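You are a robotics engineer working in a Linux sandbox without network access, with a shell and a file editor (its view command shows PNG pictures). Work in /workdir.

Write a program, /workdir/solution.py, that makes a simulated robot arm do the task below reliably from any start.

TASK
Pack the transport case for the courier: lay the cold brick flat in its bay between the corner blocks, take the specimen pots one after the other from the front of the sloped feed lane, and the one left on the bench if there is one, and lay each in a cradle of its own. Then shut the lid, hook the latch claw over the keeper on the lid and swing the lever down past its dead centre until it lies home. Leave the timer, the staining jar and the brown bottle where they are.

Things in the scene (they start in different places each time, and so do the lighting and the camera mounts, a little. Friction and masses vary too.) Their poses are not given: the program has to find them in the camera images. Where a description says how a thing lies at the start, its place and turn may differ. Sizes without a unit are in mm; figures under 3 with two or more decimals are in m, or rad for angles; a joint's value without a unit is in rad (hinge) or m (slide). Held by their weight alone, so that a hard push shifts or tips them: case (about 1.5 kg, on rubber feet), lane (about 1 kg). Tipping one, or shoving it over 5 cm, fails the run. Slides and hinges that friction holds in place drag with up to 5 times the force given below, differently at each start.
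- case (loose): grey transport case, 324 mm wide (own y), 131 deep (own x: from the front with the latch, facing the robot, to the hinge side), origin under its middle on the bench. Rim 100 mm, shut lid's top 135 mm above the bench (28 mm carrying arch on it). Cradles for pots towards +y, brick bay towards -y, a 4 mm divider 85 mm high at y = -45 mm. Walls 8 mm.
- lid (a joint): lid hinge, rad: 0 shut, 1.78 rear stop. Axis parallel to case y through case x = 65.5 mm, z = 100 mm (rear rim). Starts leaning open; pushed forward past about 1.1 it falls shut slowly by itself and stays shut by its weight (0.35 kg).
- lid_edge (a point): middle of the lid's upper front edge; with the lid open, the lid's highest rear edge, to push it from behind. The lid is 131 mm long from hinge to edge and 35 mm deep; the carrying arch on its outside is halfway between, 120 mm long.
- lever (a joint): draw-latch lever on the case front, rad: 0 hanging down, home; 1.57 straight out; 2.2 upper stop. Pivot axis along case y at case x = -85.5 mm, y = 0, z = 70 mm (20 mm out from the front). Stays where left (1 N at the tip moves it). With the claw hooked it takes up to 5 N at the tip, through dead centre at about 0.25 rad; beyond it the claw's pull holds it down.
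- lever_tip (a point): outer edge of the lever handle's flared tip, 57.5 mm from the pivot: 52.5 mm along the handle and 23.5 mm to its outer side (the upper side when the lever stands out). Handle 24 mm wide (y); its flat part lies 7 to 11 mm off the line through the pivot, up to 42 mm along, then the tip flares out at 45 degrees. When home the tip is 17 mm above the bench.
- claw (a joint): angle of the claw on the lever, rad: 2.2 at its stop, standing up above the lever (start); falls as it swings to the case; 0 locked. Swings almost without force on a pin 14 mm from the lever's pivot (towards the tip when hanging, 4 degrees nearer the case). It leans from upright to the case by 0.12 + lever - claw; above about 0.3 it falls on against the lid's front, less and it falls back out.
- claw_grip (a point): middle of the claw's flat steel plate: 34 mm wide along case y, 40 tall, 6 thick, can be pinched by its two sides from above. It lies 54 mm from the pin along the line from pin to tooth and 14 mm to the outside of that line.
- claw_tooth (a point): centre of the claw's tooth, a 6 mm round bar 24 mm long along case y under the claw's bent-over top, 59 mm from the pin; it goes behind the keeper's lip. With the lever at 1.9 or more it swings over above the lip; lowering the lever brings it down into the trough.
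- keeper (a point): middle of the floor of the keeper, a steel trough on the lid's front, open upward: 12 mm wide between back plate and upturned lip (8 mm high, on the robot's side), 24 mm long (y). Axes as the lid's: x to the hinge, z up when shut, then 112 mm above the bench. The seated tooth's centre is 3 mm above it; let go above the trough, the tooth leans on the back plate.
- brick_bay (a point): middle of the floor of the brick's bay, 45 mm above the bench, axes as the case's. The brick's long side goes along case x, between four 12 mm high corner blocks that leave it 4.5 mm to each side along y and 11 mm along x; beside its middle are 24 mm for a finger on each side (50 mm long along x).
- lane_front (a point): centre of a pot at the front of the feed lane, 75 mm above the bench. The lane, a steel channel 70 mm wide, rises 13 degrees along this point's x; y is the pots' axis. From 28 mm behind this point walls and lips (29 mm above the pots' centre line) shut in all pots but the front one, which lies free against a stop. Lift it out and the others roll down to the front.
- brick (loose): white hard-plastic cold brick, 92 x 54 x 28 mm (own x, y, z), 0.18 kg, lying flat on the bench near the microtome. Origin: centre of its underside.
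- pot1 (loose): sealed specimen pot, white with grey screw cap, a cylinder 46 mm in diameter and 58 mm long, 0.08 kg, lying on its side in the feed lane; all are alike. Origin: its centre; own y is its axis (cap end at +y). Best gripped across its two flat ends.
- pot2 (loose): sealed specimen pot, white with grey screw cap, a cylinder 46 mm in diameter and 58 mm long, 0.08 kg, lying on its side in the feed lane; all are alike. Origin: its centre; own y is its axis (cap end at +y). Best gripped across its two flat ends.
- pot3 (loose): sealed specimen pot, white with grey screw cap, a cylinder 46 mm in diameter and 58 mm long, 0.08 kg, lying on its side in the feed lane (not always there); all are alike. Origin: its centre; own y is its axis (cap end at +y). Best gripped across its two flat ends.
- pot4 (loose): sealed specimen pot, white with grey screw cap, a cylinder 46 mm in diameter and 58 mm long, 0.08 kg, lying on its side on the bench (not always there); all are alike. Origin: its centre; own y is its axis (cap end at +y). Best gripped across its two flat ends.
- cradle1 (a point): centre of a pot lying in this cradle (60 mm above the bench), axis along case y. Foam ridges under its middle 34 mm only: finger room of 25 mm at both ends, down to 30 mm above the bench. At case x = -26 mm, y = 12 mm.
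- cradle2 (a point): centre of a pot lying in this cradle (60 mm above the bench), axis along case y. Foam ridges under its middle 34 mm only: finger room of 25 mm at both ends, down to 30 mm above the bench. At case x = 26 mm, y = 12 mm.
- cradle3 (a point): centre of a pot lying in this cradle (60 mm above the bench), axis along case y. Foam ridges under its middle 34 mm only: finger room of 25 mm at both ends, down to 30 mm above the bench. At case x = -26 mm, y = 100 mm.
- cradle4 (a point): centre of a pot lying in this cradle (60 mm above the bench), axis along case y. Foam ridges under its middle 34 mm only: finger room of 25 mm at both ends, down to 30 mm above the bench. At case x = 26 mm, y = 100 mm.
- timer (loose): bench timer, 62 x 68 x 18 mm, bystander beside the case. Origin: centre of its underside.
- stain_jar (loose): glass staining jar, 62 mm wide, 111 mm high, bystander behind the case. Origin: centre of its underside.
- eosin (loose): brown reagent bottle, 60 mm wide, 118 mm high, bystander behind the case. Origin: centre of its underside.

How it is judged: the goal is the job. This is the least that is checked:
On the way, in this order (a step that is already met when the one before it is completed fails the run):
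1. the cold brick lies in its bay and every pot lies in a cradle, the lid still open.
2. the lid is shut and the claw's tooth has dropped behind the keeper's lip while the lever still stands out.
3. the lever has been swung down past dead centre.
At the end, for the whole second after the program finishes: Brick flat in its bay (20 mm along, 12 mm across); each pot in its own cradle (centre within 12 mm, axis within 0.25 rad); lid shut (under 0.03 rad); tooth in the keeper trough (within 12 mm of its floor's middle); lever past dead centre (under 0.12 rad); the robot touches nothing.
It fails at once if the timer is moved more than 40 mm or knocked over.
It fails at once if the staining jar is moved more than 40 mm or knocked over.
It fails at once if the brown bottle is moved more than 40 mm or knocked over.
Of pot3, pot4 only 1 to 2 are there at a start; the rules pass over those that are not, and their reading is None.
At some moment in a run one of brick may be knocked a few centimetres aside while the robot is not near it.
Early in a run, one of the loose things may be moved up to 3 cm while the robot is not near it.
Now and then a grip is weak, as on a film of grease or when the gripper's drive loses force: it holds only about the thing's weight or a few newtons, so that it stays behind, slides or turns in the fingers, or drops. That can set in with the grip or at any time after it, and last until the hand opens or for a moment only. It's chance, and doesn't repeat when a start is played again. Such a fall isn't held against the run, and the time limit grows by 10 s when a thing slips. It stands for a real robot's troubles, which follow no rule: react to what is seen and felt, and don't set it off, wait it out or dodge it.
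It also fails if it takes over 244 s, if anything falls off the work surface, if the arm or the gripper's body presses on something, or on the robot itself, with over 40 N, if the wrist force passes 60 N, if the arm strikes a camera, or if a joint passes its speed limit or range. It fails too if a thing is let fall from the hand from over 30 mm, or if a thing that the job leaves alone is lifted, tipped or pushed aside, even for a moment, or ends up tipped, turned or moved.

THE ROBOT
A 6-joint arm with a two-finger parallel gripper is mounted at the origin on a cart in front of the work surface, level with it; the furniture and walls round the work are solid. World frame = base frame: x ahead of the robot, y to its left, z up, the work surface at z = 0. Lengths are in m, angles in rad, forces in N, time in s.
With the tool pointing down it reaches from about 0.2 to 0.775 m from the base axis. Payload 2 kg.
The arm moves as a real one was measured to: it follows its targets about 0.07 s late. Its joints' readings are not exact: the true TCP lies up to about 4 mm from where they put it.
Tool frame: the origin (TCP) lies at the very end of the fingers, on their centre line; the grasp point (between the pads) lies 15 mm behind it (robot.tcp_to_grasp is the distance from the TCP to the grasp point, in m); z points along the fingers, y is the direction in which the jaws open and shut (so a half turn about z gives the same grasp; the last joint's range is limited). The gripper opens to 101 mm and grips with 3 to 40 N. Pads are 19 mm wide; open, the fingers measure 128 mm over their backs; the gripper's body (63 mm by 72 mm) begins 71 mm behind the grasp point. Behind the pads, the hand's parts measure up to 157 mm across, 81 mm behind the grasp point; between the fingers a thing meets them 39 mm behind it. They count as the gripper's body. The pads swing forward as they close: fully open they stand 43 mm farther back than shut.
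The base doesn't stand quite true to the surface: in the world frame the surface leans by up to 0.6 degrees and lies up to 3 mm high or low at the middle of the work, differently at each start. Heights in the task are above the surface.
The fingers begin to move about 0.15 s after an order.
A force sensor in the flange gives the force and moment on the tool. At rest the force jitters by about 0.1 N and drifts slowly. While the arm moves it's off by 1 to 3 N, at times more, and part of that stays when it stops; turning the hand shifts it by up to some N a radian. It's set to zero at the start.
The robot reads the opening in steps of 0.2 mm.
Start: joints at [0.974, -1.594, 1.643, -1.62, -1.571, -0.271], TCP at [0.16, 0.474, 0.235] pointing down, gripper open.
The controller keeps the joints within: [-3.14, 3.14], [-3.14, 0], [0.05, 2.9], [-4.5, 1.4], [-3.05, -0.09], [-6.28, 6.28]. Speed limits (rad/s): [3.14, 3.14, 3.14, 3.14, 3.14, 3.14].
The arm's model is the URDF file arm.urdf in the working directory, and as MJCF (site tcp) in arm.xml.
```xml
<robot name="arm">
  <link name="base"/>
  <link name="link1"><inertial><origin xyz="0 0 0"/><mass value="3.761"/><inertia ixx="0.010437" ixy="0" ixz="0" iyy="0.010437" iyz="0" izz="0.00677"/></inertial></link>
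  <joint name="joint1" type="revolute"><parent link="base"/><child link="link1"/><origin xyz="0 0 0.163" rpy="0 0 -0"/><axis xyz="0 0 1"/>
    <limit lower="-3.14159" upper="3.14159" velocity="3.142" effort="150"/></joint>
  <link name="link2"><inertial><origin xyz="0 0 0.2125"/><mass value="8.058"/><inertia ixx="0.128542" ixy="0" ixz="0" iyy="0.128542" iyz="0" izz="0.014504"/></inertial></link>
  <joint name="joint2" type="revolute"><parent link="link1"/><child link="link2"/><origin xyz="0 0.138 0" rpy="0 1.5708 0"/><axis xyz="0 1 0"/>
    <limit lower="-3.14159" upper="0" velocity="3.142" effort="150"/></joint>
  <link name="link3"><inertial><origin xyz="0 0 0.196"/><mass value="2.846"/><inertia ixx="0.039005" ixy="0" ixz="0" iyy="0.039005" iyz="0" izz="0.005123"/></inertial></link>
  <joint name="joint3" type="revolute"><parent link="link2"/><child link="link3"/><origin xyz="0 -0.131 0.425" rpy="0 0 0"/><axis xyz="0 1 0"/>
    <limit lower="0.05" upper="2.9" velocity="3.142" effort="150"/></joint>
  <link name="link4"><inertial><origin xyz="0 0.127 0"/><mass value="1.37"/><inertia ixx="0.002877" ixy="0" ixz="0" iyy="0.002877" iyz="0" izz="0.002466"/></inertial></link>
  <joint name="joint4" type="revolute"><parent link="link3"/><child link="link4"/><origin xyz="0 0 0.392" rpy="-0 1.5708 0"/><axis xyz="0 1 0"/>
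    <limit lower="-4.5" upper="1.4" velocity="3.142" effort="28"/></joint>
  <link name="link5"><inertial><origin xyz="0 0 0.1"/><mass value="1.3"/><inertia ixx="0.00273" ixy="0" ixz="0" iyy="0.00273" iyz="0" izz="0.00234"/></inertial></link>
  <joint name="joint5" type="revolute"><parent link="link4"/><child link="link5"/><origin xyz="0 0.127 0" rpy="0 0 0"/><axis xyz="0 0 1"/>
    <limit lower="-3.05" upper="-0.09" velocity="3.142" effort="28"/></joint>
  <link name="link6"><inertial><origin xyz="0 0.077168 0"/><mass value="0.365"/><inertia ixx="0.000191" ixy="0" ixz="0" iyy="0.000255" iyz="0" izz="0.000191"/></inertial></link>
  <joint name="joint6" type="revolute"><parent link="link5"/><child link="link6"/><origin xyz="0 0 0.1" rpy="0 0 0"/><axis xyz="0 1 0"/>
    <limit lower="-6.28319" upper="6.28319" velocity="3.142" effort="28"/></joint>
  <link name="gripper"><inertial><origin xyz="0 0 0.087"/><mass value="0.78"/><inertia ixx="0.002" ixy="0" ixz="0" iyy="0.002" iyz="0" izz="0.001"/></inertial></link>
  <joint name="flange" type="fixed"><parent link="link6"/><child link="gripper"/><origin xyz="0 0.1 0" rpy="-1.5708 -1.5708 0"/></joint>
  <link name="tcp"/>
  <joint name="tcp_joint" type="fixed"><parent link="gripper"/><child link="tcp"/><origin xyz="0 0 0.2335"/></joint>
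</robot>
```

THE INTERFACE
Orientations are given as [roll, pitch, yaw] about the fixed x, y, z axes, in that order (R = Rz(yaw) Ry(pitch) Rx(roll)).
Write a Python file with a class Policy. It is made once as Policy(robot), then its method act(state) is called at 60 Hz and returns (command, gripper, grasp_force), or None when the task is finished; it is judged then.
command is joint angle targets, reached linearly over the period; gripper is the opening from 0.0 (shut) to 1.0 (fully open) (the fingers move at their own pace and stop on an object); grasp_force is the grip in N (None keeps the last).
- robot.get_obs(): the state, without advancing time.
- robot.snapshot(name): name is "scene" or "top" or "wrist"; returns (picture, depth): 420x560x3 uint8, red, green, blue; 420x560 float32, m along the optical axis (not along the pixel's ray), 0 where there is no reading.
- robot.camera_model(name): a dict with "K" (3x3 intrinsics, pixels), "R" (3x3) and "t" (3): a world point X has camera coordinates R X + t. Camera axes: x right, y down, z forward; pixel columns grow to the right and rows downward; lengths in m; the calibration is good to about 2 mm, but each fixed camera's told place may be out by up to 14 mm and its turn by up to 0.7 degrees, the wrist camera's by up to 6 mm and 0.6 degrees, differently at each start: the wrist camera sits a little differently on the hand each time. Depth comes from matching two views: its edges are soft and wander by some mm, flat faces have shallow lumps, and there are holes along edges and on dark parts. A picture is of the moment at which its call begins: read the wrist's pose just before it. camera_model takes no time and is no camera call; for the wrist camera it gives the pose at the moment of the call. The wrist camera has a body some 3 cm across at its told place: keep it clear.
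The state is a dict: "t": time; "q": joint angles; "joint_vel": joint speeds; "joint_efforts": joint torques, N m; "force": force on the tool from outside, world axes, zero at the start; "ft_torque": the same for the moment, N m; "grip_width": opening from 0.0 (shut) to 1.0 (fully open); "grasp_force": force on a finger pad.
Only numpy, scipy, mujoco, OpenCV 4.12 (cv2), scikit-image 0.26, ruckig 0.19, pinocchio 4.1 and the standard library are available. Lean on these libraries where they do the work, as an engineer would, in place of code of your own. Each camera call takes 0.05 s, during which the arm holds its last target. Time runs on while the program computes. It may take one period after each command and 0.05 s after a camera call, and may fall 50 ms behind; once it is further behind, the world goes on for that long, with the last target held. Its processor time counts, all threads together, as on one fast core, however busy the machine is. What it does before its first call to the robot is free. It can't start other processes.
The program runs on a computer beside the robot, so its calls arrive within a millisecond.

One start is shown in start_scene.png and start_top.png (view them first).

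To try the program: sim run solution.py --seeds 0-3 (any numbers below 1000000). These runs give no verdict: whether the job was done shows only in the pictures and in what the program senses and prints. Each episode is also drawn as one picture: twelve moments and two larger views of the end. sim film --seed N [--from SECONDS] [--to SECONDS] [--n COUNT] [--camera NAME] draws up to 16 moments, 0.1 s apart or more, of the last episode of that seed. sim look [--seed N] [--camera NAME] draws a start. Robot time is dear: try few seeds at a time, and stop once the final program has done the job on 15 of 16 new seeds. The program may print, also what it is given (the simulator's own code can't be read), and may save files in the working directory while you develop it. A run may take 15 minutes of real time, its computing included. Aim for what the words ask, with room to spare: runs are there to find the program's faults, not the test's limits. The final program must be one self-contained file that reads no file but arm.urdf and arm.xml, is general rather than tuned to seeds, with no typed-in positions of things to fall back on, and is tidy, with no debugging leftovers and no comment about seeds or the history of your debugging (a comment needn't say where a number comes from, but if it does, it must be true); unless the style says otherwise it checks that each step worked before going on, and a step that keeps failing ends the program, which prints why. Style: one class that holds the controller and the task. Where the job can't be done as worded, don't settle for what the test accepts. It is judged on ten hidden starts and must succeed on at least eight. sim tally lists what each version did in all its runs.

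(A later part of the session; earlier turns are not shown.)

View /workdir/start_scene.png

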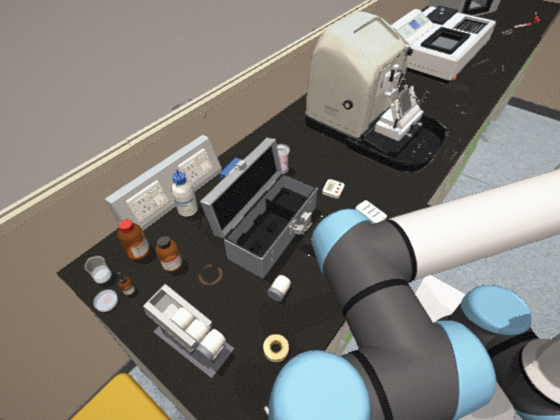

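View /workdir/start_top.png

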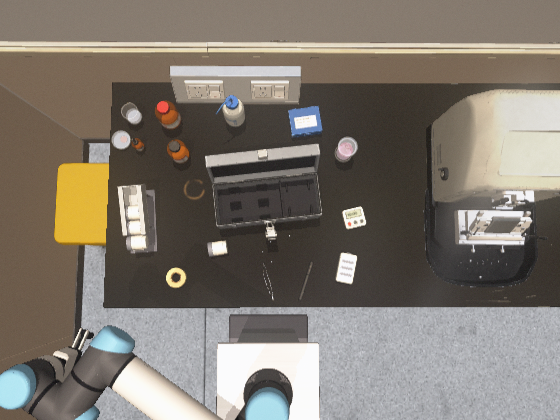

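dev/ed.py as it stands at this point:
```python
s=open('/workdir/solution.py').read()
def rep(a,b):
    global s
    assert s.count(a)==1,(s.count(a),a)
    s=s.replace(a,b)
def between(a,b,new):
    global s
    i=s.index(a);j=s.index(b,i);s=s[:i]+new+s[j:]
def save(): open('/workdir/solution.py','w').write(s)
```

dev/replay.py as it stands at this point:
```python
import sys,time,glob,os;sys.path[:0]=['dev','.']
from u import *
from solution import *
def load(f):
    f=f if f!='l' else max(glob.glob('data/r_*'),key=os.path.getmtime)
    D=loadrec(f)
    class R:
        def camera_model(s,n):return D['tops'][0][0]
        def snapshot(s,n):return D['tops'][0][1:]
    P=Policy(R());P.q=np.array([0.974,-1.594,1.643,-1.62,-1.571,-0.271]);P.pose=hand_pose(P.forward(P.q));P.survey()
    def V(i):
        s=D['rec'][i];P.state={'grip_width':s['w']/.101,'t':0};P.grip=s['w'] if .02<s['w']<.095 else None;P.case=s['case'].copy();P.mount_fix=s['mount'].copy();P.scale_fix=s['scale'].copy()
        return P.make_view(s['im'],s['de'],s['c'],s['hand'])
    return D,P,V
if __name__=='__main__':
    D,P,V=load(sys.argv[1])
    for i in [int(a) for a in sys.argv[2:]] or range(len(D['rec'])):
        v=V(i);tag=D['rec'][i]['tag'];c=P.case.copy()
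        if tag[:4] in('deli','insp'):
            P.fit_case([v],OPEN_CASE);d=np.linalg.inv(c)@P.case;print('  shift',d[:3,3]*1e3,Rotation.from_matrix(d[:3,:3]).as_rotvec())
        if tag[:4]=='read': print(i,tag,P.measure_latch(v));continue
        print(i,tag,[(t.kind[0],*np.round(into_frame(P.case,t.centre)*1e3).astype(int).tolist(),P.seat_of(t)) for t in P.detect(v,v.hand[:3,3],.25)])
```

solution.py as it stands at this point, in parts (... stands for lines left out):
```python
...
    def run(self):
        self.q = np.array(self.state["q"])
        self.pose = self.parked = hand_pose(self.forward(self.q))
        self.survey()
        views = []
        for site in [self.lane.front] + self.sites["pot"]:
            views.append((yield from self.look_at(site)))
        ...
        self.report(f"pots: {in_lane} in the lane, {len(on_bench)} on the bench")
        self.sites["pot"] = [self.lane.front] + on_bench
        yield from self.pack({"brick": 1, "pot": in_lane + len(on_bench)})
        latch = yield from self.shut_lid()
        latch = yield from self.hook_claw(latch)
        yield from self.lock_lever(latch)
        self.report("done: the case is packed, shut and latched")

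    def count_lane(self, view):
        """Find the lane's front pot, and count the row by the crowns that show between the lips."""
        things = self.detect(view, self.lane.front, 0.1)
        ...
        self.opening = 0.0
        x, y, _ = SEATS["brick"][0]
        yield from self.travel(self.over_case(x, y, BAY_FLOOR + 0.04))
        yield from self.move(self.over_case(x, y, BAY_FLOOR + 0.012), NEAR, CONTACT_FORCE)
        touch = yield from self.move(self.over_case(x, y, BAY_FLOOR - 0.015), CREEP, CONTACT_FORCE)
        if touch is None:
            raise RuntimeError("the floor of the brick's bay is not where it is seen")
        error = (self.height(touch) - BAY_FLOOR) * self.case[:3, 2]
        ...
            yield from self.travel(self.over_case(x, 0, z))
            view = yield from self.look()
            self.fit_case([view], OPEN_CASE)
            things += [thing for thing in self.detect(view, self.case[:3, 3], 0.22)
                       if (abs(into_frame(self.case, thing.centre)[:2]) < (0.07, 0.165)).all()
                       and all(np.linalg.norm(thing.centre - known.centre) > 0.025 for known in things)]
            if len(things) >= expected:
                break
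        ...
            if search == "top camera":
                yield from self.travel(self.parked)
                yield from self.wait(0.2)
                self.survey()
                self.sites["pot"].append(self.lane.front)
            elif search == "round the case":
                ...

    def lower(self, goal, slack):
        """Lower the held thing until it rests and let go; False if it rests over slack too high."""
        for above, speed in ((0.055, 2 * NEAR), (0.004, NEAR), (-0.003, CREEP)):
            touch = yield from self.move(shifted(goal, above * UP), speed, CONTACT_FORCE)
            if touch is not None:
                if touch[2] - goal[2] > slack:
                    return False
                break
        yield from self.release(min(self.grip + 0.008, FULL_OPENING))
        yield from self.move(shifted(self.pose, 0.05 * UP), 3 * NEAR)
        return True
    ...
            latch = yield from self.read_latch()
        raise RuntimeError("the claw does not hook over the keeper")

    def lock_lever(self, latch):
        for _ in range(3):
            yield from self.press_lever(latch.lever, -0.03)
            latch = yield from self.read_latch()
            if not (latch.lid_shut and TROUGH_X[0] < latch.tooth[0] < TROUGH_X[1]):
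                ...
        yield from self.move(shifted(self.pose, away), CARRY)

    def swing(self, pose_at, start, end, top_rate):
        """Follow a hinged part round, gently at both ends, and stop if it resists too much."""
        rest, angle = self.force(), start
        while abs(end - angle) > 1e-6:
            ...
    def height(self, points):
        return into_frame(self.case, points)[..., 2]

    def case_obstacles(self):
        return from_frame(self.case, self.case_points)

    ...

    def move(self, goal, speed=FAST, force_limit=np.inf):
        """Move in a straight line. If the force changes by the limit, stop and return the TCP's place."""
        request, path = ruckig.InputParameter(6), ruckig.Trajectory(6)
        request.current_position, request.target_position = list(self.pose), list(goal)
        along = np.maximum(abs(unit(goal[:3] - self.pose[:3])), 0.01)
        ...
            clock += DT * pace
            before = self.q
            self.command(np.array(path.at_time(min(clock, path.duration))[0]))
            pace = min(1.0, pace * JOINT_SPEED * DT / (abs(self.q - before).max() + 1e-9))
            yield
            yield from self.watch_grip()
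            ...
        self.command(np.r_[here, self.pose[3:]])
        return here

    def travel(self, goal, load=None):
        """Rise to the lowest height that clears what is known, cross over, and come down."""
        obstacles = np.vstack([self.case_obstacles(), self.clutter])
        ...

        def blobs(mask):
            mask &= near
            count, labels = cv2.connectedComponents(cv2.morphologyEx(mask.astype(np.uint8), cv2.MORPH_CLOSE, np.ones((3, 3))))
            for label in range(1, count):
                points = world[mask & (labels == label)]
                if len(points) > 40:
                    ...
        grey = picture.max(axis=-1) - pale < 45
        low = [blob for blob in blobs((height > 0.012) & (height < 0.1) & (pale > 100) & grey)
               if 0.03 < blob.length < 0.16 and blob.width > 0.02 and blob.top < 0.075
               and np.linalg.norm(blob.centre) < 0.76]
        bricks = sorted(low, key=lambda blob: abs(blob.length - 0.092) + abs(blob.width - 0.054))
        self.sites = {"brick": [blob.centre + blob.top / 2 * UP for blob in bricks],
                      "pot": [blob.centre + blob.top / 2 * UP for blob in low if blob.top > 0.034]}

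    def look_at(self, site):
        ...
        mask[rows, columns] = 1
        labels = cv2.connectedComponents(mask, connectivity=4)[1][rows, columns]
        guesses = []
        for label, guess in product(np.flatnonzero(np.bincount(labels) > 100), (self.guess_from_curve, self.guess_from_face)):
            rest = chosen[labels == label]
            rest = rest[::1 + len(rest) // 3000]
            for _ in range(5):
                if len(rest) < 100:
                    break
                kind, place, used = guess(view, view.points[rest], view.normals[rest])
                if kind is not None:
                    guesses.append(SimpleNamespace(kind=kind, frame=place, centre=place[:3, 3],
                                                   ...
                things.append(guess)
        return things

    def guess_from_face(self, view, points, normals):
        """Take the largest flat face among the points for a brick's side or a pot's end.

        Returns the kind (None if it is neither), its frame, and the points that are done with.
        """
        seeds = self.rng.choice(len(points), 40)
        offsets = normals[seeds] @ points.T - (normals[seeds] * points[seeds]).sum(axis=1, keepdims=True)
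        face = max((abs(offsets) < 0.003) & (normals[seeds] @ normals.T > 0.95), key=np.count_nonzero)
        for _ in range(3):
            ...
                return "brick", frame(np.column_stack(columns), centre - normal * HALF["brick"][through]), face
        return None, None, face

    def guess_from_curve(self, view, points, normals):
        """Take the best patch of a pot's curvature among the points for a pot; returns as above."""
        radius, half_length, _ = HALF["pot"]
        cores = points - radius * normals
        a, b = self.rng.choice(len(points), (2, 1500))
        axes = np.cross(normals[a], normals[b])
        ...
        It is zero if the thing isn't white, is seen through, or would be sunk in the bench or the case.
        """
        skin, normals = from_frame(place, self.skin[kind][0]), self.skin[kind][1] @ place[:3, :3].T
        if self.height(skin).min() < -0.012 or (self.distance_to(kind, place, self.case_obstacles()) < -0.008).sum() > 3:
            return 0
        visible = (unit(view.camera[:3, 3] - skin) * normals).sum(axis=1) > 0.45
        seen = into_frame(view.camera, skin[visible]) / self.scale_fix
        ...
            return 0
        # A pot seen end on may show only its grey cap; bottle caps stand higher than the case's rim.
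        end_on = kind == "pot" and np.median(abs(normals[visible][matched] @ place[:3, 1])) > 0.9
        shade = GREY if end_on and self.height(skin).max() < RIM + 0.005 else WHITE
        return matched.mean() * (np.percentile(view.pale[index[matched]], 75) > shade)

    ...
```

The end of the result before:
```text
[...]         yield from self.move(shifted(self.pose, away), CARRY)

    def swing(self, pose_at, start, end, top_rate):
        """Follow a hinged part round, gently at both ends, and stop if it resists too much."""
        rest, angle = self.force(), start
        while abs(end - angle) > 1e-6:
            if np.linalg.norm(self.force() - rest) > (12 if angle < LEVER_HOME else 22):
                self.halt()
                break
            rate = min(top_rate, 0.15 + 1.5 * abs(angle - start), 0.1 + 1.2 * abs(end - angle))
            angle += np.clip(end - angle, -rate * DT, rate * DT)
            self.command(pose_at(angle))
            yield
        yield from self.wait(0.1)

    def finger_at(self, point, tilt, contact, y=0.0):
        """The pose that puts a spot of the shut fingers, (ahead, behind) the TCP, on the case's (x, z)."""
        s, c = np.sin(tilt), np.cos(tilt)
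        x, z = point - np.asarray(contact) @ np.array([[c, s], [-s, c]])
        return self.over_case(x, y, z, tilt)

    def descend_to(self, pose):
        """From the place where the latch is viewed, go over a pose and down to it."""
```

```bash
cd /workdir; cat > dev/ed15.py <<'E'
from ed import *
between('''        self.survey()
        views = []''','''        latch = yield from self.shut_lid()''','''        pots = yield from self.take_stock()
        yield from self.pack({"brick": 1, "pot": pots})
''')
rep('''    def count_lane(self, view):''','''    def take_stock(self):
        """Look the bench over and calibrate the wrist camera; returns the number of pots to pack."""
        self.survey()
        views = []
        for site in [self.lane.front] + self.sites["pot"]:
            views.append((yield from self.look_at(site)))
        views += yield from self.calibrate()
        for view in views:
            self.place_view(view)
        in_lane = self.count_lane(views[0])
        sightings = [thing.centre for view in views for thing in self.detect(view, view.hand[:3, 3], 0.35)
                     if thing.kind == "pot" and self.height(thing.centre) < 0.032 and abs(thing.frame[2, 1]) < 0.3]
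        on_bench = sightings[-1:]
        self.sites["pot"] = [self.lane.front] + on_bench
        self.report(f"pots: {in_lane} in the lane, {len(on_bench)} on the bench")
        return in_lane + len(on_bench)

    def count_lane(self, view):''')
rep('''        yield from self.move(self.over_case(x, y, BAY_FLOOR + 0.012), NEAR, CONTACT_FORCE)
        touch = yield from self.move(self.over_case(x, y, BAY_FLOOR - 0.015), CREEP, CONTACT_FORCE)
''','''        touch = yield from self.touch_down(self.over_case(x, y, BAY_FLOOR), ((0.012, NEAR), (-0.015, CREEP)))
''')
between('''        for above, speed in ((0.055''','''        yield from self.release(min''','''        touch = yield from self.touch_down(goal, ((0.055, 2 * NEAR), (0.004, NEAR), (-0.003, CREEP)))
        if touch is not None and touch[2] - goal[2] > slack:
            return False
''')
rep('''    def travel(self''','''    def touch_down(self, goal, stages):
        """Go down through stages of (height over the goal, speed); returns where a touch is felt twice."""
        for above, speed in stages:
            stop = shifted(goal, above * UP)
            if (yield from self.move(stop, speed, CONTACT_FORCE)) is not None:
                yield from self.move(shifted(self.pose, 0.0015 * UP), NEAR)
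                yield from self.wait(0.1)
                touch = yield from self.move(stop, CREEP, CONTACT_FORCE)
                if touch is not None:
                    return touch
        return None

    def travel(self''')
between('''        request, path = ruckig''','''            pace = min(''','''        start, delta = self.pose, goal - self.pose
        extent = np.maximum([np.linalg.norm(delta[:3]), *abs(delta[3:])], 1e-3)
        push = min([0.4 + 2.2 * speed, 5.0, 3.0, 3.0] / extent)
        request, progress = ruckig.InputParameter(1), ruckig.Trajectory(1)
        request.current_position, request.target_position = [0.0], [1.0]
        request.max_velocity = [min([speed, 1.7, 1.0, 1.0] / extent)]
        request.max_acceleration, request.max_jerk = [push], [10 * push]
        ruckig.Ruckig(1).calculate(request, progress)
        rest, clock, pace = self.force(), 0.0, 1.0
        while clock < progress.duration:
            clock += DT * pace
            before = self.q
            self.command(start + delta * progress.at_time(min(clock, progress.duration))[0][0])
''')
rep('''        """Follow a hinged part round, gently at both ends, and stop if it resists too much."""''','''        """Follow a hinged part round, gently at both ends; stop if it resists, soonest near its home."""''')
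rep('''    def lock_lever(self, latch):
''','''    def lock_lever(self, latch):
        """Press the lever through dead centre until it lies home, the claw still hooked."""
''')
rep('''               and np.linalg.norm(blob.centre) < 0.76]''','''               and np.linalg.norm(blob.centre) < 0.76 and not self.in_case(blob.centre)]''')
rep('blob.top > 0.034','blob.top > 0.032')
rep('''            things += [thing for thing in self.detect(view, self.case[:3, 3], 0.22)
                       if (abs(into_frame(self.case, thing.centre)[:2]) < (0.07, 0.165)).all()
''','''            things += [thing for thing in self.detect(view, self.case[:3, 3], 0.22) if self.in_case(thing.centre)
''')
rep('''    def case_obstacles(self):''','''    def in_case(self, point):
        return (abs(into_frame(self.case, point)[:2]) < (0.07, 0.165)).all()

    def case_obstacles(self):''')
rep('guess(view, view.points[rest], view.normals[rest])','guess(view, rest)')
rep('def guess_from_face(self, view, points, normals):','def guess_from_face(self, view, chosen):')
rep('def guess_from_curve(self, view, points, normals):','def guess_from_curve(self, view, chosen):')
rep('''        seeds = self.rng.choice(len(points), 40)
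''','''        points, normals = view.points[chosen], view.normals[chosen]
        seeds = self.rng.choice(len(points), 40)
''')
rep('''        radius, half_length, _ = HALF["pot"]
''','''        points, normals = view.points[chosen], view.normals[chosen]
        radius, half_length, _ = HALF["pot"]
''')
rep('''        if self.height(skin).min() < -0.012 or (self.distance_to(kind, place, self.case_obstacles()) < -0.008).sum() > 3:
''','''        heights = self.height(skin)
        if heights.min() < -0.012 or (self.distance_to(kind, place, self.case_obstacles()) < -0.008).sum() > 3:
''')
rep('self.height(skin).max() < RIM','heights.max() < RIM')
rep('''        for label, guess in product(np.flatnonzero(np.bincount(labels) > 100), (self.guess_from_curve, self.guess_from_face)):
''','''        blobs = np.flatnonzero(np.bincount(labels) > 100)
        for label, guess in product(blobs, (self.guess_from_curve, self.guess_from_face)):
''')
rep('''            count, labels = cv2.connectedComponents(cv2.morphologyEx(mask.astype(np.uint8), cv2.MORPH_CLOSE, np.ones((3, 3))))
''','''            closed = cv2.morphologyEx(mask.astype(np.uint8), cv2.MORPH_CLOSE, np.ones((3, 3)))
            count, labels = cv2.connectedComponents(closed)
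''')
save()
E
python3 dev/ed15.py; awk 'length>120{print FILENAME": "FNR}' solution.py; sed -n 1,90p solution.py; sed -n '/def descend_to/,$p' solution.py | head -330
python3 - <<'E'
import sys;sys.path[:0]=['dev','.']
from replay import *
D,P,V=load('data/r_2211477.pkl');v=V(20)
P.pose=hand_pose(v.hand);q=P.q;p0=hand_pose(P.forward(q))
for a in np.linspace(0,1,8):q=P.inverse(p0+a*(P.pose-p0),q)
P.q=q
for k in range(3):
  for t in P.detect(v,from_frame(P.case,(.175,.219,0)),.1): print(into_frame(P.case,t.centre),t.score,P.plan_grasp(t,v) is not None)
E
```

```text
"""Pack the transport case, shut its lid and close its draw latch.

The top camera says roughly where things are. The wrist camera, calibrated against the case at the
start, measures them. Packing is a loop of looking into the case and fetching what is missing or
lies wrong, so a slip or a drop is put right by the same steps as the first try.

Units are m, rad, N and s. Frames are 4x4 matrices. A hand pose is [x, y, z, heading, tilt, roll]:
with all angles zero the fingers point down, the jaws close along y and the camera is on the robot's
side; a positive tilt swings the fingertips away from the camera's side.
"""
from collections import deque
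from itertools import product
from types import SimpleNamespace

import cv2
import mujoco
import numpy as np
import ruckig
from scipy.optimize import least_squares
from scipy.spatial import cKDTree
from scipy.spatial.transform import Rotation

DT = 1 / 60
UP = np.array([0.0, 0.0, 1.0])

# Arm and hand.
POINTING_DOWN = np.diag([-1.0, 1.0, -1.0])
FAST, CARRY, NEAR, CREEP = 0.45, 0.25, 0.04, 0.012
JOINT_SPEED = 2.2
ELBOW_FOLD, MAX_TILT = 2.76, 0.85
FULL_OPENING = 0.101
GRIP_FORCE = 22.0
PAD_HALF_WIDTH = 0.0095
LINK_LENGTH, LINK_SINE_SHUT = 0.055, 0.058
CONTACT_FORCE = 5.0

# Loose things: half sizes along their own axes.
HALF = {"pot": np.array([0.023, 0.029, 0.023]), "brick": np.array([0.046, 0.027, 0.014])}
POT_RADII, POT_CAP_FROM = (0.0225, 0.024), 0.014  # body and cap
SOFT_EDGES = 0.005  # by how much a face looks too small in the depth picture
WHITE, GREY = 110, 45  # least value of the darkest colour channel on white plastic and on a pot's cap
LANE_SLOPE = np.radians(13)

# The case, in its own frame. Seats are centres of the things in them, in the order of filling.
SEATS = {"brick": np.array([[0, -0.100, 0.059]]),
         "pot": np.array([[0.026, 0.012, 0.06], [-0.026, 0.012, 0.06],
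                          [0.026, 0.100, 0.06], [-0.026, 0.100, 0.06]])}
POT_FLOOR, BAY_FLOOR, RIM, LID_TOP, INNER_END = 0.033, 0.045, 0.100, 0.135, 0.154
# Flat faces: axis, sign of the normal, and two corners that agree along that axis.
BENCH_AND_FRONT = [
    (2, 1, (-0.20, -0.30, 0), (0.20, 0.30, 0)),
    (0, -1, (-0.0655, -0.150, 0.015), (-0.0655, -0.030, 0.090)),
    (0, -1, (-0.0655, 0.030, 0.015), (-0.0655, 0.150, 0.090))]
OPEN_CASE = BENCH_AND_FRONT + [
    (0, -1, (0.0575, -0.145, 0.062), (0.0575, 0.145, 0.092)),
    (0, 1, (-0.0575, -0.145, 0.062), (-0.0575, 0.145, 0.092)),
    (1, 1, (-0.050, -0.154, 0.055), (0.050, -0.154, 0.092)),
    (1, -1, (-0.050, 0.154, 0.050), (0.050, 0.154, 0.092)),
    (1, 1, (-0.050, -0.043, 0.045), (0.050, -0.043, 0.077)),
    (1, -1, (-0.050, -0.047, 0.055), (0.050, -0.047, 0.077)),
    (2, 1, (-0.050, -0.125, BAY_FLOOR), (0.050, -0.075, BAY_FLOOR))]
# Solid boxes of the open case: four walls, two floors, divider, lid in three steps, latch in two.
CASE_BOXES = np.array([
    [(-0.0655, -0.162, 0), (-0.0575, 0.162, RIM)], [(0.0575, -0.162, 0), (0.0655, 0.162, RIM)],
    [(-0.0655, -0.162, 0), (0.0655, -0.154, RIM)], [(-0.0655, 0.154, 0), (0.0655, 0.162, RIM)],
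    [(-0.0575, -0.154, 0.037), (0.0575, -0.047, BAY_FLOOR)], [(-0.0575, -0.043, 0.025), (0.0575, 0.154, POT_FLOOR)],
    [(-0.0575, -0.047, 0.03), (0.0575, -0.043, 0.085)],
    [(0.0655, -0.162, 0.095), (0.110, 0.162, 0.145)], [(0.074, -0.162, 0.145), (0.120, 0.162, 0.19)],
    [(0.083, -0.162, 0.19), (0.130, 0.162, 0.245)],
    [(-0.108, -0.018, 0.065), (-0.0655, 0.018, 0.090)], [(-0.127, -0.018, 0.090), (-0.095, 0.018, 0.152)]])
# Places round the case, in its frame, from which to look for a thing that has rolled out of sight.
ROUND_THE_CASE = [(-0.17, 0.12, 0.02), (-0.21, 0, 0.02), (-0.17, -0.2, 0.02), (0, -0.25, 0.02), (0, 0.23, 0.02)]

# Lid and latch, as (x, z) in the case's frame or (along, outward) on the part.
HINGE, LID_EDGE, LID_OPEN = np.array([0.0655, RIM]), np.array([0.131, 0.035]), 1.78
PIVOT, LEVER_TIP = np.array([-0.0855, 0.070]), np.array([0.0525, 0.0235])
LEVER_OUTLINE = np.r_[np.linspace((0.028, 0.010), (0.041, 0.010), 5),
                      np.linspace((0.043, 0.012), (0.0525, 0.022), 7)]
CLAW_OUTLINE = np.linspace((0.038, 0.017), (0.070, 0.017), 12)
PIN_RADIUS, PIN_LAG, TOOTH_RADIUS = 0.014, 0.07, 0.059
TROUGH_X, LIP_TOP = (-0.0815, -0.066), 0.120
LEVER_RAISED, LEVER_HOOKED, LEVER_HOME = 1.9, 1.25, 0.08
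LATCH_TILT = 0.4


def frame(rotation, origin):
    result = np.eye(4)
    result[:3, :3], result[:3, 3] = rotation, origin
    return result

    def descend_to(self, pose):
        """From the place where the latch is viewed, go over a pose and down to it."""
        yield from self.move(np.r_[pose[:2], max(pose[2] + 0.015, self.pose[2]), pose[3:]], CARRY)
        yield from self.move(shifted(pose, 0.015 * UP), CARRY)
        yield from self.move(pose, NEAR, 2 * CONTACT_FORCE)

    def read_latch(self):
        """View the case's front: is the lid shut, and how do lever, claw and tooth stand."""
        yield from self.move(self.over_case(-0.15, 0.045, 0.15, 0.6), CARRY)
        view = yield from self.look()
        self.fit_case([view], BENCH_AND_FRONT)
        latch = self.measure_latch(view)
        self.report(f"lid {'shut' if latch.lid_shut else 'open'}, lever {latch.lever:.2f} rad, "
                    f"tooth at {np.round(latch.tooth * 1e3)} mm")
        return latch

    # ------------------------------------------------------------------ planning

    def over_case(self, x, y, z, tilt=0.0, turn=0.0):
        """A hand pose given in the case's frame."""
        heading = np.arctan2(self.case[1, 0], self.case[0, 0])
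        return np.r_[from_frame(self.case, (x, y, z)), heading + turn, tilt, 0]

    def height(self, points):
        return into_frame(self.case, points)[..., 2]

    def in_case(self, point):
        return (abs(into_frame(self.case, point)[:2]) < (0.07, 0.165)).all()

    def case_obstacles(self):
        return from_frame(self.case, self.case_points)

    def seat_of(self, thing):
        """The index of the seat that a thing lies properly in, or None."""
        local = np.linalg.inv(self.case) @ thing.frame
        if thing.kind == "pot":
            aligned, room = abs(local[1, 1]) > np.cos(0.17), (0.006, 0.010, 0.005)
        else:
            aligned = abs(local[1, 1]) > np.cos(0.17) and abs(local[2, 2]) > np.cos(0.07)
            room = (0.014, 0.007, 0.004)
        inside = (abs(SEATS[thing.kind] - local[:3, 3]) < room).all(axis=1)
        return int(np.argmax(inside)) if aligned and inside.any() else None

    def free_seat(self, kind, taken, strays):
        """The first seat that is empty and has room for the thing and the fingers, or None."""
        in_the_way = [into_frame(self.case, from_frame(t.frame, self.skin[t.kind][0])) for t in strays]
        room = HALF[kind] + (0, 0.018, 0.1)
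        for index, seat in enumerate(SEATS[kind]):
            if index not in taken and not any((abs(points - seat) < room).all(axis=1).any() for points in in_the_way):
                return seat
        return None

    def at_lane_front(self, thing):
        return (thing.kind == "pot" and abs(self.height(thing.centre) - 0.075) < 0.016
                and np.linalg.norm((thing.centre - self.lane.front)[:2]) < 0.075)

    def lane_axes(self, pot):
        """Columns: up the lane's slope, across the lane, and square to its floor."""
        level = unit(np.cross(pot.frame[:3, 1], UP))
        level *= np.sign(level @ self.lane.direction)
        uphill = level * np.cos(LANE_SLOPE) + UP * np.sin(LANE_SLOPE)
        across = np.cross(UP, level)
        return np.column_stack([uphill, across, np.cross(uphill, across)])

    def seating_pose(self, kind, held, seat):
        """The hand pose that puts a thing, held at the given frame in the hand, in its seat."""
        tilt = 0.0
        if kind == "brick":
            tilt = np.arctan(held[0, 2] / held[2, 2])
        # By an end wall the thing is laid a little inward, to leave room for the knuckles.
        inward = np.sign(seat[1]) * (0.003 if kind == "pot" else 0.001) * (INNER_END - abs(seat[1]) < 0.06)
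        pose = self.over_case(seat[0], seat[1] - inward, seat[2], tilt)
        pose[:3] -= hand_frame(pose)[:3, :3] @ (held[:3, 3] * (1, 0, 1))
        return pose

    def plan_grasp(self, thing, view):
        """The plainest grasp with room for the hand, or None.

        Only a direct one, on a pot's ends or a flat brick's sides, lets the thing go into its seat.
        """
        x_axis, y_axis, z_axis = thing.frame[:3, :3].T
        size = 2 * HALF[thing.kind]
        # Jaw direction, width, reach of the fingertips past the centre, side that must end up on top.
        if thing.kind == "brick":
            holds = [(y_axis, size[1], 0.002, z_axis), (x_axis, size[0], 0.002, z_axis)]
        else:
            across = [unit(np.cross(y_axis, UP))]
            if abs(y_axis[2]) > 0.9:
                across = [x_axis * np.cos(a) + z_axis * np.sin(a) for a in np.arange(6) * np.pi / 6]
            holds = [(y_axis, size[1], 0.004, None)]
            holds += [(jaw, size[0], 0.011, np.cross(jaw, y_axis)) for jaw in across]
        options = []
        for (rank, (jaw, width, reach, top)), sign, lean, (gap, shallow) in product(
                enumerate(holds), (1, -1), (0, 0.2, -0.2, 0.45, -0.45, 0.78, -0.78),
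                ((0.018, 0), (0.009, 0), (0.009, 0.007))):
            if abs(jaw[2]) > 0.75:
                continue
            if abs(jaw[2]) < 0.06:
                jaw = unit(jaw * (1, 1, 0))
            down = unit(jaw * jaw[2] - UP)
            approach = down * np.cos(lean) + np.cross(jaw, down) * np.sin(lean)
            askew = 0 if top is None else np.arccos(min(abs(approach @ top), 1))
            axes = np.column_stack([np.cross(sign * jaw, approach), sign * jaw, approach])
            pose = hand_pose(frame(axes, thing.centre + approach * (reach - shallow + setback(width))))
            direct = rank == 0 and askew < 0.2
            regrips = 0 if direct else 1 if askew < MAX_TILT else 2
            cost = 3 * regrips + abs(lean) + askew + 0.1 * abs(pose[3]) + 60 * shallow - 20 * gap
            options.append(SimpleNamespace(cost=cost, thing=thing, pose=pose, width=width, direct=direct,
                                           opening=min(width + gap, FULL_OPENING)))
        solid = view.points[view.facing > 0.35]
        self.clutter = solid[self.distance_to(thing.kind, thing.frame, solid) > 0.005][::3]
        obstacles = np.vstack([self.case_obstacles(), self.clutter])
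        # Low points matter only close by, high ones also where a tilted hand leans over them.
        obstacles = obstacles[np.linalg.norm(obstacles - thing.centre, axis=1) < 0.11 + 2 * obstacles[:, 2]]
        best, best_score = None, -np.inf
        for grasp in sorted(options, key=lambda option: option.cost):
            if -grasp.cost < best_score:
                break
            room = self.clearance(grasp.pose, grasp.opening, obstacles)
            score = -grasp.cost - 300 * max(0.005 - room, 0)
            if room > 0 and score > best_score and self.reachable(grasp.pose) and self.plan_ways(grasp, obstacles):
                best, best_score = grasp, score
        return best

    def plan_ways(self, grasp, obstacles):
        """Give a grasp a straight way in and a way out, each to a point with free room above it."""
        hand, thing = hand_frame(grasp.pose), grasp.thing

        def free(way, opening, least, load=None):
            stops = np.r_[np.outer((1 / 3, 2 / 3), way), way + np.outer(np.arange(0, 0.15, 0.025), UP)]
            return (all(self.clearance(shifted(grasp.pose, stop), opening, obstacles, load) > least for stop in stops)
                    and self.reachable(shifted(grasp.pose, way)))

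        backward = [-length * hand[:3, 2] for length in (0.045, 0.08, 0.115)]
        grasp.way_in = next((way for way in backward if free(way, grasp.opening, 0)), None)
        if grasp.way_in is None:
            return False
        if self.at_lane_front(thing):
            grasp.way_out = 0.065 * self.lane_axes(thing)[:, 2]
        else:
            load = (thing.kind, np.linalg.inv(hand) @ thing.frame)
            grasp.way_out = next((way for way in [0.065 * UP] + backward if free(way, grasp.width, -0.002, load)), None)
        return grasp.way_out is not None

    def clearance(self, pose, opening, obstacles, load=None):
        """Least distance from points to the hand, to the room it came through, and to its load."""
        hand = hand_frame(pose)
        points = into_frame(hand, obstacles)
        points = points[(abs(points[:, :2]) < 0.14).all(axis=1) & (points[:, 2] < 0.08)]
        if len(points) == 0:
            return np.inf
        pad, tip, w = opening / 2, -setback(opening), PAD_HALF_WIDTH
        # Each part is a box from its leading corner back along the hand: (x from, x to, half width, z).
        parts = [(-w, w, pad + 0.0135, tip),            # pads and the room between them
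                 (-w, w, pad + 0.0185, tip - 0.032),    # finger roots
                 (-w, w, pad + 0.022, tip - 0.042),     # knuckles
                 (-w, w, pad + 0.028, tip - 0.047),     # links
                 (-0.032, 0.032, 0.036, -0.086),        # body
                 (0, 0.115, 0.03, -0.15)]               # camera
        gaps = [box_distance(points, np.array([x0, -y, -1]), np.array([x1, y, z])).min() for x0, x1, y, z in parts]
        if load is not None:
            gaps.append(self.distance_to(load[0], load[1], points).min())
        return min(gaps)

    def reachable(self, pose):
        q = self.q
        start = self.pose
        for share in (0.25, 0.5, 0.75, 1):
            q = self.inverse(start + share * (pose - start), q)
            if q is None:
                return False
        return q[2] < ELBOW_FOLD

    # ------------------------------------------------------------------ motion

    def forward(self, q):
        self.data.qpos[:] = q
        mujoco.mj_kinematics(self.model, self.data)
        return frame(self.data.site("tcp").xmat.reshape(3, 3), self.data.site("tcp").xpos)

    def inverse(self, pose, q):
        """Joint angles near q for a hand pose, or None if there are none within the limits."""
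        goal, jacobian = hand_frame(pose), np.zeros((6, 6))
        for _ in range(25):
            now = self.forward(q)
            error = np.r_[goal[:3, 3] - now[:3, 3], Rotation.from_matrix(goal[:3, :3] @ now[:3, :3].T).as_rotvec()]
            if abs(error).max() < 1e-5:
                low, high = self.model.jnt_range.T
                return q if ((q > low + 0.05) & (q < high - 0.05)).all() else None
            mujoco.mj_comPos(self.model, self.data)
            mujoco.mj_jacSite(self.model, self.data, jacobian[:3], jacobian[3:], self.model.site("tcp").id)
            step = np.linalg.solve(jacobian.T @ jacobian + 1e-6 * np.eye(6), jacobian.T @ error)
            q = q + step / max(1, abs(step).max() / 0.4)
        return None

    def command(self, pose):
        q = self.inverse(pose, self.q)
        if q is None:
            raise RuntimeError(f"the arm can't reach {np.round(pose, 3)}")
        self.pose, self.q = pose, q

    def force(self):
        return np.mean(self.forces, axis=0)

    def width(self):
        return self.state["grip_width"] * FULL_OPENING

    def wait(self, seconds):
        for _ in range(round(seconds / DT)):
            yield

    def set_fingers(self, opening):
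        """Order an opening and wait until the fingers have come to rest."""
        self.opening = opening
        yield from self.wait(0.2)
        widths = deque(maxlen=10)
        for _ in range(round(2.5 / DT)):
            widths.append(self.width())
            if len(widths) == widths.maxlen and np.ptp(widths) < 0.0003:
                break
            yield

    def release(self, opening):
        self.grip = None
        yield from self.set_fingers(opening)

    def watch_grip(self):
        """If the fingers give way, let them settle; raises InterruptedError if they are then empty."""
        if self.grip is not None and self.width() < self.grip - 0.004:
            self.lost_at = self.forward(self.state["q"])[:3, 3]
            yield from self.set_fingers(0.0)
            self.grip = self.width() if self.width() > 0.02 else None
            if self.grip is None:
                raise InterruptedError

    def move(self, goal, speed=FAST, force_limit=np.inf):
        """Move in a straight line. If the force changes by the limit, stop and return the TCP's place."""
        start, delta = self.pose, goal - self.pose
        extent = np.maximum([np.linalg.norm(delta[:3]), *abs(delta[3:])], 1e-3)
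        push = min([0.4 + 2.2 * speed, 5.0, 3.0, 3.0] / extent)
        request, progress = ruckig.InputParameter(1), ruckig.Trajectory(1)
        request.current_position, request.target_position = [0.0], [1.0]
        request.max_velocity = [min([speed, 1.7, 1.0, 1.0] / extent)]
        request.max_acceleration, request.max_jerk = [push], [10 * push]
        ruckig.Ruckig(1).calculate(request, progress)
        rest, clock, pace = self.force(), 0.0, 1.0
        while clock < progress.duration:
            clock += DT * pace
            before = self.q
            self.command(start + delta * progress.at_time(min(clock, progress.duration))[0][0])
            pace = min(1.0, pace * JOINT_SPEED * DT / (abs(self.q - before).max() + 1e-9))
            yield
            yield from self.watch_grip()
            if np.linalg.norm(self.force() - rest) > force_limit:
                return self.halt()
        return None

    def halt(self):
        """Take back the lead that the target has on the arm; returns the TCP's place."""
        here = self.forward(self.state["q"])[:3, 3]
        self.command(np.r_[here, self.pose[3:]])
        return here

    def touch_down(self, goal, stages):
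        """Go down through stages of (height over the goal, speed); returns where a touch is felt twice."""
        for above, speed in stages:
            stop = shifted(goal, above * UP)
            if (yield from self.move(stop, speed, CONTACT_FORCE)) is not None:
                yield from self.move(shifted(self.pose, 0.0015 * UP), NEAR)
                yield from self.wait(0.1)
                touch = yield from self.move(stop, CREEP, CONTACT_FORCE)
                if touch is not None:
                    return touch
        return None

    def travel(self, goal, load=None):
        """Rise to the lowest height that clears what is known, cross over, and come down."""
        obstacles = np.vstack([self.case_obstacles(), self.clutter])
        obstacles = obstacles[self.height(obstacles) > RIM - 0.02]
        openings = (self.width(),) if load else (self.width(), self.opening)
        lowest = max(goal[2], self.case[2, 3] + (0.16 if load is None else 0.14))
        steps = 2 + int(np.linalg.norm((goal - self.pose)[:2]) / 0.03 + abs(goal[3] - self.pose[3]) / 0.4)
        for z in lowest + np.arange(0, 0.17, 0.02):
            start, end = self.pose.copy(), goal.copy()
            start[2], end[2] = max(start[2], z), z
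            if all(self.clearance(pose, opening, obstacles, load) > (0.02 if load else 0.01)
                   for pose, opening in product(np.linspace(start, end, steps), openings)):
                break
        for pose in (start, end, goal):
            if abs(pose - self.pose).max() > 1e-4:
                yield from self.move(pose, FAST if load is None and pose is not goal else CARRY)

    # ------------------------------------------------------------------ seeing

    @staticmethod
    def back_project(depth, intrinsics):
        rows, columns = np.indices(depth.shape, dtype=np.float32)
        return np.stack([(columns - intrinsics[0, 2]) / intrinsics[0, 0] * depth,
                         (rows - intrinsics[1, 2]) / intrinsics[1, 1] * depth, depth], -1)

    @staticmethod
    def camera_frame(camera):
        return np.linalg.inv(frame(camera["R"], camera["t"]))

    def survey(self):
        """Find roughly, with the top camera, the case, the lane and what may be brick or pot."""
        camera = self.robot.camera_model("top")
        picture, depth = self.robot.snapshot("top")
        world = from_frame(self.camera_frame(camera), self.back_project(depth, camera["K"]))
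        radius = np.linalg.norm(world[..., :2], axis=-1)
        near = (depth > 0) & (radius > 0.25) & (radius < 0.9) & (world[..., 0] > 0.2)
        level = world[near & (abs(world[..., 2]) < 0.04)][::10]
        plane = least_squares(lambda p: level[:, :2] @ p[:2] + p[2] - level[:, 2], np.zeros(3),
                              loss="cauchy", f_scale=0.003).x
        world[..., 2] -= world[..., :2] @ plane[:2] + plane[2]
        height, pale = world[..., 2], picture.min(axis=-1)

        def blobs(mask):
            mask &= near
            closed = cv2.morphologyEx(mask.astype(np.uint8), cv2.MORPH_CLOSE, np.ones((3, 3)))
            count, labels = cv2.connectedComponents(closed)
            for label in range(1, count):
                points = world[mask & (labels == label)]
                if len(points) > 40:
                    centre, size, angle = cv2.minAreaRect(points[:, :2].astype(np.float32))
                    angle = np.radians(angle) + (size[0] < size[1]) * np.pi / 2
                    yield SimpleNamespace(points=points, centre=np.r_[centre, 0], length=max(size), width=min(size),
                                          top=np.percentile(points[:, 2], 90),
                                          direction=np.array([np.cos(angle), np.sin(angle), 0]))

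[0.1747 0.2192 0.0473] 0.7598039215686274 True
[0.1747 0.2192 0.0473] 0.7598039215686274 True
[0.1747 0.2192 0.0473] 0.7598039215686274 True
```

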